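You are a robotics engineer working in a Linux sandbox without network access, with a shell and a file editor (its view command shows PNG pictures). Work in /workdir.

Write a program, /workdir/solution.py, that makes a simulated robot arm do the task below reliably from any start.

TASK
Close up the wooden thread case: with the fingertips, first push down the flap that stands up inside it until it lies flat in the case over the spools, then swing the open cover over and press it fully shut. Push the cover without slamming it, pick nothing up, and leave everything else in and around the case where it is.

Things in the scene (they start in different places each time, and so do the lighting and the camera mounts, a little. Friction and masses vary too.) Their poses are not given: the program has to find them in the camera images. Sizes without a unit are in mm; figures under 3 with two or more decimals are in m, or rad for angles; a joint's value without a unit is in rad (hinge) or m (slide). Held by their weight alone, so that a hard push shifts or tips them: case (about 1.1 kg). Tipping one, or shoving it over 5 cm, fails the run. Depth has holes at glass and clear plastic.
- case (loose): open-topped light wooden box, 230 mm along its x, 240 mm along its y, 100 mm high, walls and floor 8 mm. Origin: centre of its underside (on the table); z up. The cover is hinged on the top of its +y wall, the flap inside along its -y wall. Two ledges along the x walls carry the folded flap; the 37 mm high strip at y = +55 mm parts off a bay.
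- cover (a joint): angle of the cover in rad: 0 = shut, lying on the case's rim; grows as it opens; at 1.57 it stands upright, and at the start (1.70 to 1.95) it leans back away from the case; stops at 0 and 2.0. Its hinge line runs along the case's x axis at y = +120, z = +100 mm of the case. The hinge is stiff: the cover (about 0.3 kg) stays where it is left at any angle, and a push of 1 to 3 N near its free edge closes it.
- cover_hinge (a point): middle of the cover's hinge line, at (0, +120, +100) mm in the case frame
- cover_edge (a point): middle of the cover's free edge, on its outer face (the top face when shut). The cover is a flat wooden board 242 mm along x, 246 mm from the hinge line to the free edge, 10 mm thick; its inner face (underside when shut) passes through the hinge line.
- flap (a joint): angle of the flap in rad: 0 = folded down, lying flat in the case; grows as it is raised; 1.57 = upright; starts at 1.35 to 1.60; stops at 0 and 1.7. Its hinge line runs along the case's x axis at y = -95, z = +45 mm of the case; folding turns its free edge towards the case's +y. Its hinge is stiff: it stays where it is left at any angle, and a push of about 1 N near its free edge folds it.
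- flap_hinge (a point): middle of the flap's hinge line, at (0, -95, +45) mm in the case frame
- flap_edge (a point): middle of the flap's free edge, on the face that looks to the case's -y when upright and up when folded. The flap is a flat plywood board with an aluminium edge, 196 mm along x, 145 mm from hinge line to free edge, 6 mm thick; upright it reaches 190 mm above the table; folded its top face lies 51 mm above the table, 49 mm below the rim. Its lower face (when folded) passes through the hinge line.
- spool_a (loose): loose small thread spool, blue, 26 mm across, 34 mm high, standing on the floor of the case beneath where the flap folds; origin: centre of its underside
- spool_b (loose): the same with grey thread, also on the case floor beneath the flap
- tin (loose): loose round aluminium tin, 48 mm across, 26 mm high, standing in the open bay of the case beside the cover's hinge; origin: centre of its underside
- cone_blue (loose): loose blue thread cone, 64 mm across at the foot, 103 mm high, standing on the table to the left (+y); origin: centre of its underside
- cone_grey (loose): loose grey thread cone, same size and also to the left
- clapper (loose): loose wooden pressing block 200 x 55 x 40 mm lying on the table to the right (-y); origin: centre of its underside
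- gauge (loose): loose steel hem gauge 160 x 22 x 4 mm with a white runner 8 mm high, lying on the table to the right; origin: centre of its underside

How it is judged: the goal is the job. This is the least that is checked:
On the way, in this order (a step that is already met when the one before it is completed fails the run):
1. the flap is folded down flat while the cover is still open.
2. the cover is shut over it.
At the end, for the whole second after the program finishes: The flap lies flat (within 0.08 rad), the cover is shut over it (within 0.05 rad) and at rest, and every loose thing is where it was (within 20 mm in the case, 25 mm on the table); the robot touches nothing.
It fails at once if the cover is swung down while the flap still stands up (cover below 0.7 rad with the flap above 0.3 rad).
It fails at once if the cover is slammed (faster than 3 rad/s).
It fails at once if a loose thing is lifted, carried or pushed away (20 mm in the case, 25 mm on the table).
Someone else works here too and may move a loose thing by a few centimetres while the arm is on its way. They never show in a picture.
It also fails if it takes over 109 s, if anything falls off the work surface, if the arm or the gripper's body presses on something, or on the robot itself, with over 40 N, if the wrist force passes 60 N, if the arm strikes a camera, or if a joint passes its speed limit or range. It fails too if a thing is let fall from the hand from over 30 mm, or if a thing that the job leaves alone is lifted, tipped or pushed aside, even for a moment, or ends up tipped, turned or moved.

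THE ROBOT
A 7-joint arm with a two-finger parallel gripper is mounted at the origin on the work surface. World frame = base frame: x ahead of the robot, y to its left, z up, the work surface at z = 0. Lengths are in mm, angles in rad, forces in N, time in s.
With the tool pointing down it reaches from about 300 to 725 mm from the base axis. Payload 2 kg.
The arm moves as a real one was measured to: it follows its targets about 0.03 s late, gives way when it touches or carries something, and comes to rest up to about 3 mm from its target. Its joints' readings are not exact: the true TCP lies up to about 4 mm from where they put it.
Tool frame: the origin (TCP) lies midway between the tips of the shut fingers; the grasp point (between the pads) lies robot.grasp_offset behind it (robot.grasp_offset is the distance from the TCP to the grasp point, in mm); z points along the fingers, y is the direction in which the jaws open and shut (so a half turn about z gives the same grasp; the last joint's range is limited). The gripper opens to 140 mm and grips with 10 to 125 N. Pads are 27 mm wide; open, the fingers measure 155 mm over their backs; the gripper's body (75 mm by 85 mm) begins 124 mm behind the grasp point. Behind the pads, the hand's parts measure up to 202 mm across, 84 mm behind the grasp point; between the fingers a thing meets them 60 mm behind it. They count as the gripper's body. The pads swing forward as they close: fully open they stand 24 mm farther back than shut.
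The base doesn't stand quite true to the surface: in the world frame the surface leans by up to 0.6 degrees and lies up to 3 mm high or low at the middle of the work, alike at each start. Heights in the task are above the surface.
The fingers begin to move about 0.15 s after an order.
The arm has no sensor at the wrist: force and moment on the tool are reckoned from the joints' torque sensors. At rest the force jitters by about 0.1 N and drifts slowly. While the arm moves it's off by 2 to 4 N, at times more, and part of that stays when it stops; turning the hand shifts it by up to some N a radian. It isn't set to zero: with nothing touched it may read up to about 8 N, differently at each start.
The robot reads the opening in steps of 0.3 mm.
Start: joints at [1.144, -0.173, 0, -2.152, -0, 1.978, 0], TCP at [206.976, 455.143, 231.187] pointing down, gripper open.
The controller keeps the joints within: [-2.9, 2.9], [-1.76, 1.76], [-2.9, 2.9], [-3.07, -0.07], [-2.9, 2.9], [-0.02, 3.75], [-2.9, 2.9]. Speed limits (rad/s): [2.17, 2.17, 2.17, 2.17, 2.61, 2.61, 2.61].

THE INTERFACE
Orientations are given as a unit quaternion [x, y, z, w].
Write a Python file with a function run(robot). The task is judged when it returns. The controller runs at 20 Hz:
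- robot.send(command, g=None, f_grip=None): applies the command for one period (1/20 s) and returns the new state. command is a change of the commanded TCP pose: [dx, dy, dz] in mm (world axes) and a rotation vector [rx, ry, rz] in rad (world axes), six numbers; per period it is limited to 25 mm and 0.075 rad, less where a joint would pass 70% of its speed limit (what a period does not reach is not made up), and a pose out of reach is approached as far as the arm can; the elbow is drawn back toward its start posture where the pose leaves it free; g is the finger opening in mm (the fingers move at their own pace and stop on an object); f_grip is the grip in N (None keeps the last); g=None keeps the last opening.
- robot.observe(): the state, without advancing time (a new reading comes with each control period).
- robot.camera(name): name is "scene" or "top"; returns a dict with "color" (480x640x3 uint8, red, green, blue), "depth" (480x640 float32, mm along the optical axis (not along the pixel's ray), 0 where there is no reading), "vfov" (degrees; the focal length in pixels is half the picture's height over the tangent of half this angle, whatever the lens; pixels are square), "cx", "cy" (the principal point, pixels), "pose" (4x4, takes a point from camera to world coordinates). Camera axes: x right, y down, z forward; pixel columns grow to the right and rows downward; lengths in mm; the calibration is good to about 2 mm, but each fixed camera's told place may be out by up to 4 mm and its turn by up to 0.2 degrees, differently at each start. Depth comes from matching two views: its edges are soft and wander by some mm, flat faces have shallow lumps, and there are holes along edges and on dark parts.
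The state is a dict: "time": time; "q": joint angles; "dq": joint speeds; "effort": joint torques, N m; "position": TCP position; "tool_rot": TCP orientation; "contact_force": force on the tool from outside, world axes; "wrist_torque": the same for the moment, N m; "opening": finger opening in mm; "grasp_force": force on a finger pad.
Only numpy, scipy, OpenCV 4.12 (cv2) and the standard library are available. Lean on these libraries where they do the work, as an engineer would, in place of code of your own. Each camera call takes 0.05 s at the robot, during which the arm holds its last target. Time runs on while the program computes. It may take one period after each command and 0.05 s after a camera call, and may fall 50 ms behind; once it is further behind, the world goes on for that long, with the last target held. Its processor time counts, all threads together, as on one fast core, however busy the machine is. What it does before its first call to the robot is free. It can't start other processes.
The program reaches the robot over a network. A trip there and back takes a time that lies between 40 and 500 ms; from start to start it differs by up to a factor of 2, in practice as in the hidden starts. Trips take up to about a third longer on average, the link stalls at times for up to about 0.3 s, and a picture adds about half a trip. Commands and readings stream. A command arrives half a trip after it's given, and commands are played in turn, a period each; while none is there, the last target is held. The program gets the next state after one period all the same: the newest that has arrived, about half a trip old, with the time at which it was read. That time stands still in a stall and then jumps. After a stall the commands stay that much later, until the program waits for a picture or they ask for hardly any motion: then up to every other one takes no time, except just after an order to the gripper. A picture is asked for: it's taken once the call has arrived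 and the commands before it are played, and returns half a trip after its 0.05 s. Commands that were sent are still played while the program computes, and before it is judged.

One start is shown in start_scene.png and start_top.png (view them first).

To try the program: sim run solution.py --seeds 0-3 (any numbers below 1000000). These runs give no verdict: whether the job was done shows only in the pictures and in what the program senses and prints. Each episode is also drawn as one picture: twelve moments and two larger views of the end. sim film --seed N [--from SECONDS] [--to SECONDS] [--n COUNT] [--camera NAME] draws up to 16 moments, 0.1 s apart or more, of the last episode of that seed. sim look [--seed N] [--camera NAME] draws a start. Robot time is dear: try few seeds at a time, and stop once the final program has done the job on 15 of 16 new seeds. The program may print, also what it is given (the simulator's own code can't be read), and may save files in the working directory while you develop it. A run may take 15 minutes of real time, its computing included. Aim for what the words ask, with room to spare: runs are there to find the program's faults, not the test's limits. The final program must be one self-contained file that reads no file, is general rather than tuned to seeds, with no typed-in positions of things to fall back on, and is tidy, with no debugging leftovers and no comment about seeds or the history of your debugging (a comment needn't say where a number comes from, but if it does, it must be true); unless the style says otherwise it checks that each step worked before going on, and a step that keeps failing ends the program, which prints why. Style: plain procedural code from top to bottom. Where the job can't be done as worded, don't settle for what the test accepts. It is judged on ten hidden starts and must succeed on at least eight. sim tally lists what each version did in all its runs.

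View /workdir/start_scene.png

View /workdir/start_top.png

```bash
cd /workdir; ls -la; sim --help; sim run --help; nproc; python3 -c "import matplotlib; print('mpl')"
```

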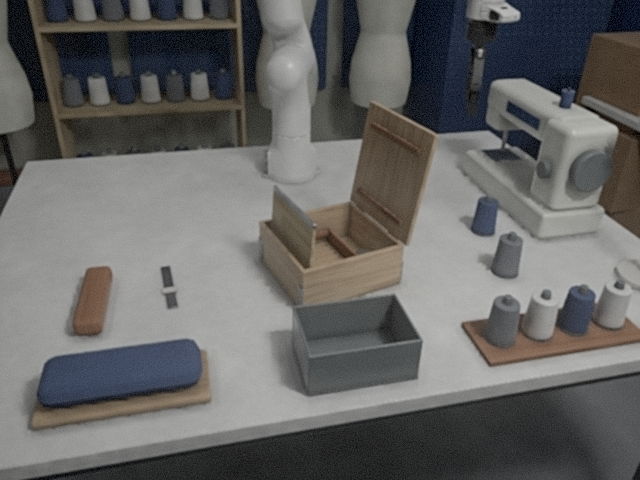

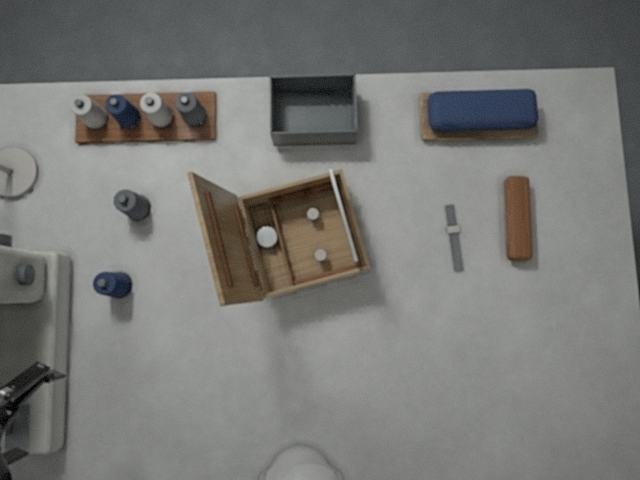

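```text
total 848
drwxr-xr-x  3 agent agent   4096 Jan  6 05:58 .
drwxr-xr-x 23 root  root    4096 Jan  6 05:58 ..
drwxr-xr-x  2 agent agent   4096 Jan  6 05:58 pics
-rw-r--r--  1 agent agent 466244 Jan  1  1970 start_scene.png
-rw-r--r--  1 agent agent 385408 Jan  1  1970 start_top.png
usage: sim [-h] {run,look,film,tally} ...

positional arguments:
  {run,look,film,tally}

options:
  -h, --help            show this help message and exit
usage: sim run [-h] [--seeds SEEDS] [--film] program

positional arguments:
  program

options:
  -h, --help     show this help message and exit
  --seeds SEEDS
  --film
4
Traceback (most recent call last):
  File "<string>", line 1, in <module>
    import matplotlib; print('mpl')
    ^^^^^^^^^^^^^^^^^
ModuleNotFoundError: No module named 'matplotlib'
```

```bash
cd /workdir; sim look --help; sim film --help; cat > grab.py <<'E'
import numpy as np, time, os, pickle
def run(robot):
    s=robot.observe(); print(s, robot.grasp_offset)
    print([a for a in dir(robot) if not a.startswith('_')])
    d={}
    for n in ('scene','top'):
        d[n]=[robot.camera(n) for i in range(2)]
        print(robot.observe()['time'])
    c=d['top'][0]; print({k:v for k,v in c.items() if k not in('color','depth')})
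    c=d['scene'][0]; print({k:v for k,v in c.items() if k not in('color','depth')})
    os.makedirs('data',exist_ok=True)
    pickle.dump(d,open('data/g%d.pkl'%len(os.listdir('data')),'wb'))
E
time sim run grab.py --seeds 0-5; ls -la data pics
```

```text
usage: sim look [-h] [--seed SEED] [--camera CAMERA]

options:
  -h, --help       show this help message and exit
  --seed SEED
  --camera CAMERA
usage: sim film [-h] [--seed SEED] [--from START] [--to STOP] [--n N]
                [--camera CAMERA]

options:
  -h, --help       show this help message and exit
  --seed SEED
  --from START
  --to STOP
  --n N
  --camera CAMERA
seed 0: ran (2.9 s)
  peaks (forces smoothed over 0.04 s; joint_speed as a share of its limit): {'wrist_N': 0.05, 'joint_speed': 0.0}
  printed:
    {'time': 0.0, 'q': array([ 1.14383218e+00, -1.74263954e-01, -8.58721396e-06, -2.15436113e+00,
           -1.05217837e-04,  1.97888968e+00,  6.82806471e-06]), 'dq': array([-6.05169808e-04, -6.97108801e-04, -6.11959528e-04,  5.09502226e-05,
            3.39656539e-04,  1.18951954e-03, -8.64120737e-05]), 'effort': array([ 7.04920356e-01, -2.79483620e+01,  5.44290175e-01,  2.55490964e+01,
            1.02651035e+00,  2.27644779e+00, -2.09381620e-02]), 'position': array([206.73445683, 454.32687882, 230.41183614]), 'tool_rot': array([ 8.40858112e-01,  5.41255272e-01, -4.81944217e-04,  3.66741916e-04]), 'contact_force': array([ 2.52803171,  2.47428366, -3.99230995]), 'wrist_torque': array([ 0.29404835, -0.58077359, -0.17541779]), 'grasp_force': 0.0, 'opening': 139.84000000000003} 18.8
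    ['Unreachable', 'camera', 'grasp_offset', 'observe', 'send']
    0.675
    1.4833
    {'vfov': 49.3722104339994, 'cx': 319.13754983804705, 'cy': 235.86329104253758, 'pose': array([[-5.90021838e-03, -9.89305330e-01,  1.45740010e-01,
             3.60975161e+02],
           [-9.99975965e-01,  6.36784418e-03,  2.74231911e-03,
            -6.67275175e+01],
           [-3.64104059e-03, -1.45720327e-01, -9.89319124e-01,
             1.21716563e+03],
           [ 0.00000000e+00,  0.00000000e+00,  0.00000000e+00,
             1.00000000e+00]])}
    {'vfov': 45.367667150266506, 'cx': 319.9678779751369, 'cy': 238.8351158243546, 'pose': array([[ 2.22130420e-01,  4.94919069e-01, -8.40067373e-01,
             1.59326481e+03],
           [ 9.74970520e-01, -1.04338772e-01,  1.96331113e-01,
            -2.99386808e+02],
           [ 9.51641389e-03, -8.62652036e-01, -5.05708317e-01,
             7.30835161e+02],
           [ 0.00000000e+00,  0.00000000e+00,  0.00000000e+00,
             1.00000000e+00]])}
seed 1: ran (3.38 s)
  peaks (forces smoothed over 0.04 s; joint_speed as a share of its limit): {'wrist_N': 0.05, 'joint_speed': 0.0}
  printed:
    {'time': 0.0, 'q': array([ 1.14383530e+00, -1.74261098e-01, -1.29332277e-05, -2.15436423e+00,
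           -1.04337509e-04,  1.97889793e+00,  6.68390096e-07]), 'dq': array([-5.14129607e-04, -4.65899286e-04,  5.75836715e-04,  5.89539588e-04,
            4.17806062e-04,  7.16949822e-04,  9.19522745e-05]), 'effort': array([  0.8191263 , -26.10795715,   0.75364489,  26.26112631,
             0.72640302,   3.50436514,  -0.05588589]), 'position': array([206.73521177, 454.32793281, 230.40966613]), 'tool_rot': array([ 8.40856855e-01,  5.41257226e-01, -4.81407494e-04,  3.65465246e-04]), 'contact_force': array([-0.29034165, -4.05898922, -1.07534373]), 'wrist_torque': array([-0.16650176,  0.05433936, -0.20082446]), 'grasp_force': 0.0, 'opening': 139.84000000000003} 18.8
    ['Unreachable', 'camera', 'grasp_offset', 'observe', 'send']
    0.8583
    1.8917
    {'vfov': 49.3722104339994, 'cx': 319.13754983804705, 'cy': 235.86329104253758, 'pose': array([[-2.00335539e-02, -9.87820726e-01,  1.54301234e-01,
             3.46005021e+02],
           [-9.99765635e-01,  2.10595071e-02,  5.01719192e-03,
            -5.70383534e+01],
           [-8.20559410e-03, -1.54164559e-01, -9.88011112e-01,
             1.23990941e+03],
           [ 0.00000000e+00,  0.00000000e+00,  0.00000000e+00,
             1.00000000e+00]])}
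    {'vfov': 45.367667150266506, 'cx': 319.9678779751369, 'cy': 238.8351158243546, 'pose': array([[ 2.45915334e-01,  4.71991780e-01, -8.46610541e-01,
             1.59509269e+03],
           [ 9.69207396e-01, -1.08243981e-01,  2.21179258e-01,
            -3.21178110e+02],
           [ 1.27542966e-02, -8.74932569e-01, -4.84076779e-01,
             6.94246971e+02],
           [ 0.00000000e+00,  0.00000000e+00,  0.00000000e+00,
             1.00000000e+00]])}
seed 2: ran (3.2 s)
  peaks (forces smoothed over 0.04 s; joint_speed as a share of its limit): {'wrist_N': 0.05, 'joint_speed': 0.0}
  printed:
    {'time': 0.0, 'q': array([ 1.14383949e+00, -1.74260992e-01, -1.09289236e-05, -2.15436142e+00,
           -1.07728013e-04,  1.97890043e+00,  2.74524456e-06]), 'dq': array([ 0.0004055 , -0.0002175 ,  0.00027674, -0.00040293,  0.00034095,
            0.00039928, -0.0001005 ]), 'effort': array([ -0.15080669, -27.85994853,  -0.28520491,  26.6152476 ,
             0.38160511,   3.1204417 ,   0.05325352]), 'position': array([206.73418501, 454.33067448, 230.41116086]), 'tool_rot': array([ 8.40855384e-01,  5.41259513e-01, -4.78281684e-04,  3.65512864e-04]), 'contact_force': array([-0.21033351, -0.14887534, -3.87855663]), 'wrist_torque': array([ 0.15666233,  0.25531508, -0.02174188]), 'grasp_force': 0.0, 'opening': 139.84000000000003} 18.8
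    ['Unreachable', 'camera', 'grasp_offset', 'observe', 'send']
    0.7917
    1.75
    {'vfov': 49.3722104339994, 'cx': 319.13754983804705, 'cy': 235.86329104253758, 'pose': array([[ 1.48542544e-02, -9.88729728e-01,  1.48972735e-01,
             3.55689679e+02],
           [-9.99649372e-01, -1.79511301e-02, -1.94651048e-02,
            -3.91441947e+01],
           [ 2.19199567e-02, -1.48631362e-01, -9.88649702e-01,
             1.24305902e+03],
           [ 0.00000000e+00,  0.00000000e+00,  0.00000000e+00,
             1.00000000e+00]])}
    {'vfov': 45.367667150266506, 'cx': 319.9678779751369, 'cy': 238.8351158243546, 'pose': array([[ 2.18166594e-01,  4.86062872e-01, -8.46254230e-01,
             1.61318035e+03],
           [ 9.75770592e-01, -1.23381702e-01,  1.80689533e-01,
            -2.94771965e+02],
           [-1.65858141e-02, -8.65170411e-01, -5.01203622e-01,
             7.18558523e+02],
           [ 0.00000000e+00,  0.00000000e+00,  0.00000000e+00,
             1.00000000e+00]])}
seed 3: ran (2.9 s)
  peaks (forces smoothed over 0.04 s; joint_speed as a share of its limit): {'wrist_N': 0.05, 'joint_speed': 0.0}
  printed:
    {'time': 0.0, 'q': array([ 1.14383647e+00, -1.74261552e-01, -1.40415059e-05, -2.15436178e+00,
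           -1.00143246e-04,  1.97889628e+00,  3.72791539e-06]), 'dq': array([ 8.05253396e-05, -9.46267217e-05, -2.19214841e-04, -2.57971528e-04,
            3.93258139e-05, -1.34428245e-04, -1.81684115e-04]), 'effort': array([  0.53242132, -24.82128012,   0.31648279,  23.07468388,
             0.79949333,   2.24047674,   0.13536695]), 'position': array([206.73427731, 454.32893164, 230.41091036]), 'tool_rot': array([ 8.40858112e-01,  5.41255273e-01, -4.81966833e-04,  3.63423597e-04]), 'contact_force': array([1.68478076, 1.12035281, 2.35886635]), 'wrist_torque': array([ 0.14621114, -0.17063328, -0.03570803]), 'grasp_force': 0.0, 'opening': 139.84000000000003} 18.8
    ['Unreachable', 'camera', 'grasp_offset', 'observe', 'send']
    0.6917
    1.4833
    {'vfov': 49.3722104339994, 'cx': 319.13754983804705, 'cy': 235.86329104253758, 'pose': array([[ 2.31572586e-02, -9.92541289e-01,  1.19689307e-01,
             3.68955595e+02],
           [-9.99631312e-01, -2.12906699e-02,  1.68507268e-02,
            -5.60741202e+01],
           [-1.41767766e-02, -1.20035396e-01, -9.92668385e-01,
             1.24425907e+03],
           [ 0.00000000e+00,  0.00000000e+00,  0.00000000e+00,
             1.00000000e+00]])}
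    {'vfov': 45.367667150266506, 'cx': 319.9678779751369, 'cy': 238.8351158243546, 'pose': array([[ 2.23694380e-01,  4.89344469e-01, -8.42913290e-01,
             1.61175640e+03],
           [ 9.74658762e-01, -1.13249750e-01,  1.92911359e-01,
            -3.10670535e+02],
           [-1.05961337e-03, -8.64706011e-01, -5.02277207e-01,
             7.19602607e+02],
           [ 0.00000000e+00,  0.00000000e+00,  0.00000000e+00,
             1.00000000e+00]])}
seed 4: ran (3.19 s)
  peaks (forces smoothed over 0.04 s; joint_speed as a share of its limit): {'wrist_N': 0.05, 'joint_speed': 0.0}
  printed:
    {'time': 0.0, 'q': array([ 1.14383603e+00, -1.74260967e-01, -1.18089250e-05, -2.15435928e+00,
           -1.03687442e-04,  1.97889607e+00, -3.03471977e-06]), 'dq': array([-0.0001626 , -0.00071574, -0.00038217,  0.00019778,  0.0002781 ,
            0.00011967, -0.0001833 ]), 'effort': array([ -1.93139068, -26.57299277,  -2.08592049,  26.46160187,
            -0.42020006,   3.87087488,  -0.27285392]), 'position': array([206.73482691, 454.32970909, 230.41178089]), 'tool_rot': array([ 8.40855425e-01,  5.41259449e-01, -4.80267640e-04,  3.64492178e-04]), 'contact_force': array([-5.47128782, -1.48293656, -1.06561591]), 'wrist_torque': array([-0.1511968 ,  0.83409022, -0.31203504]), 'grasp_force': 0.0, 'opening': 139.84000000000003} 18.8
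    ['Unreachable', 'camera', 'grasp_offset', 'observe', 'send']
    0.7833
    1.75
    {'vfov': 49.3722104339994, 'cx': 319.13754983804705, 'cy': 235.86329104253758, 'pose': array([[ 1.31675044e-02, -9.87609719e-01,  1.56376661e-01,
             3.46662555e+02],
           [-9.99727654e-01, -9.98956332e-03,  2.10909251e-02,
            -6.98747936e+01],
           [-1.92674680e-02, -1.56611788e-01, -9.87472285e-01,
             1.24409805e+03],
           [ 0.00000000e+00,  0.00000000e+00,  0.00000000e+00,
             1.00000000e+00]])}
    {'vfov': 45.367667150266506, 'cx': 319.9678779751369, 'cy': 238.8351158243546, 'pose': array([[ 2.24186852e-01,  4.71684256e-01, -8.52792014e-01,
             1.60953596e+03],
           [ 9.74538724e-01, -1.11929374e-01,  1.94283533e-01,
            -2.84970152e+02],
           [-3.81199216e-03, -8.74634654e-01, -4.84767666e-01,
             7.17682231e+02],
           [ 0.00000000e+00,  0.00000000e+00,  0.00000000e+00,
             1.00000000e+00]])}
seed 5: ran (3.46 s)
  peaks (forces smoothed over 0.04 s; joint_speed as a share of its limit): {'wrist_N': 0.05, 'joint_speed': 0.0}
  printed:
    {'time': 0.0, 'q': array([ 1.14383671e+00, -1.74264271e-01, -1.26192408e-05, -2.15436653e+00,
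           -1.03095443e-04,  1.97889215e+00, -3.97858980e-06]), 'dq': array([-2.87958873e-04, -9.91138145e-04,  9.29664335e-05,  4.12450144e-05,
            3.13749047e-04, -5.40831832e-04, -5.44259203e-04]), 'effort': array([ -0.20794062, -26.81074095,  -0.410095  ,  26.20957647,
             1.17335342,   3.78488533,   0.67327848]), 'position': array([206.73300192, 454.32599149, 230.40965978]), 'tool_rot': array([ 8.40855265e-01,  5.41259693e-01, -4.83758545e-04,  3.66332187e-04]), 'contact_force': array([-0.42577061, -2.54932516, -0.85714761]), 'wrist_torque': array([-0.75138681, -0.03774245,  0.49929822]), 'grasp_force': 0.0, 'opening': 139.84000000000003} 18.8
    ['Unreachable', 'camera', 'grasp_offset', 'observe', 'send']
    0.9083
    1.9833
    {'vfov': 49.3722104339994, 'cx': 319.13754983804705, 'cy': 235.86329104253758, 'pose': array([[-1.47246527e-02, -9.89912801e-01,  1.40910722e-01,
             3.54896142e+02],
           [-9.99828963e-01,  1.29995706e-02, -1.31550875e-02,
            -4.44936878e+01],
           [ 1.11906106e-02, -1.41080326e-01, -9.89934903e-01,
             1.23130402e+03],
           [ 0.00000000e+00,  0.00000000e+00,  0.00000000e+00,
             1.00000000e+00]])}
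    {'vfov': 45.367667150266506, 'cx': 319.9678779751369, 'cy': 238.8351158243546, 'pose': array([[ 2.21040806e-01,  4.87232385e-01, -8.44834638e-01,
             1.59860544e+03],
           [ 9.74969718e-01, -8.90971090e-02,  2.03705066e-01,
            -3.12780437e+02],
           [ 2.39793814e-02, -8.68715321e-01, -4.94730918e-01,
             7.17450209e+02],
           [ 0.00000000e+00,  0.00000000e+00,  0.00000000e+00,
             1.00000000e+00]])}
6 run
data:
total 50432
drwxr-xr-x 2 agent agent    4096 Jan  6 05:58 .
drwxr-xr-x 4 agent agent    4096 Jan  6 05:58 ..
-rw-r--r-- 1 agent agent 8603030 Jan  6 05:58 g0.pkl
-rw-r--r-- 1 agent agent 8603030 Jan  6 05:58 g1.pkl
-rw-r--r-- 1 agent agent 8603030 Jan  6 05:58 g2.pkl
-rw-r--r-- 1 agent agent 8603030 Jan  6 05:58 g3.pkl
-rw-r--r-- 1 agent agent 8603030 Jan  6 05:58 g4.pkl
-rw-r--r-- 1 agent agent 8603030 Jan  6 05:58 g5.pkl

pics:
total 8
drwxr-xr-x 2 agent agent 4096 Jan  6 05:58 .
drwxr-xr-x 4 agent agent 4096 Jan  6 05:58 ..

real	0m10.417s
user	0m0.016s
sys	0m0.012s
```

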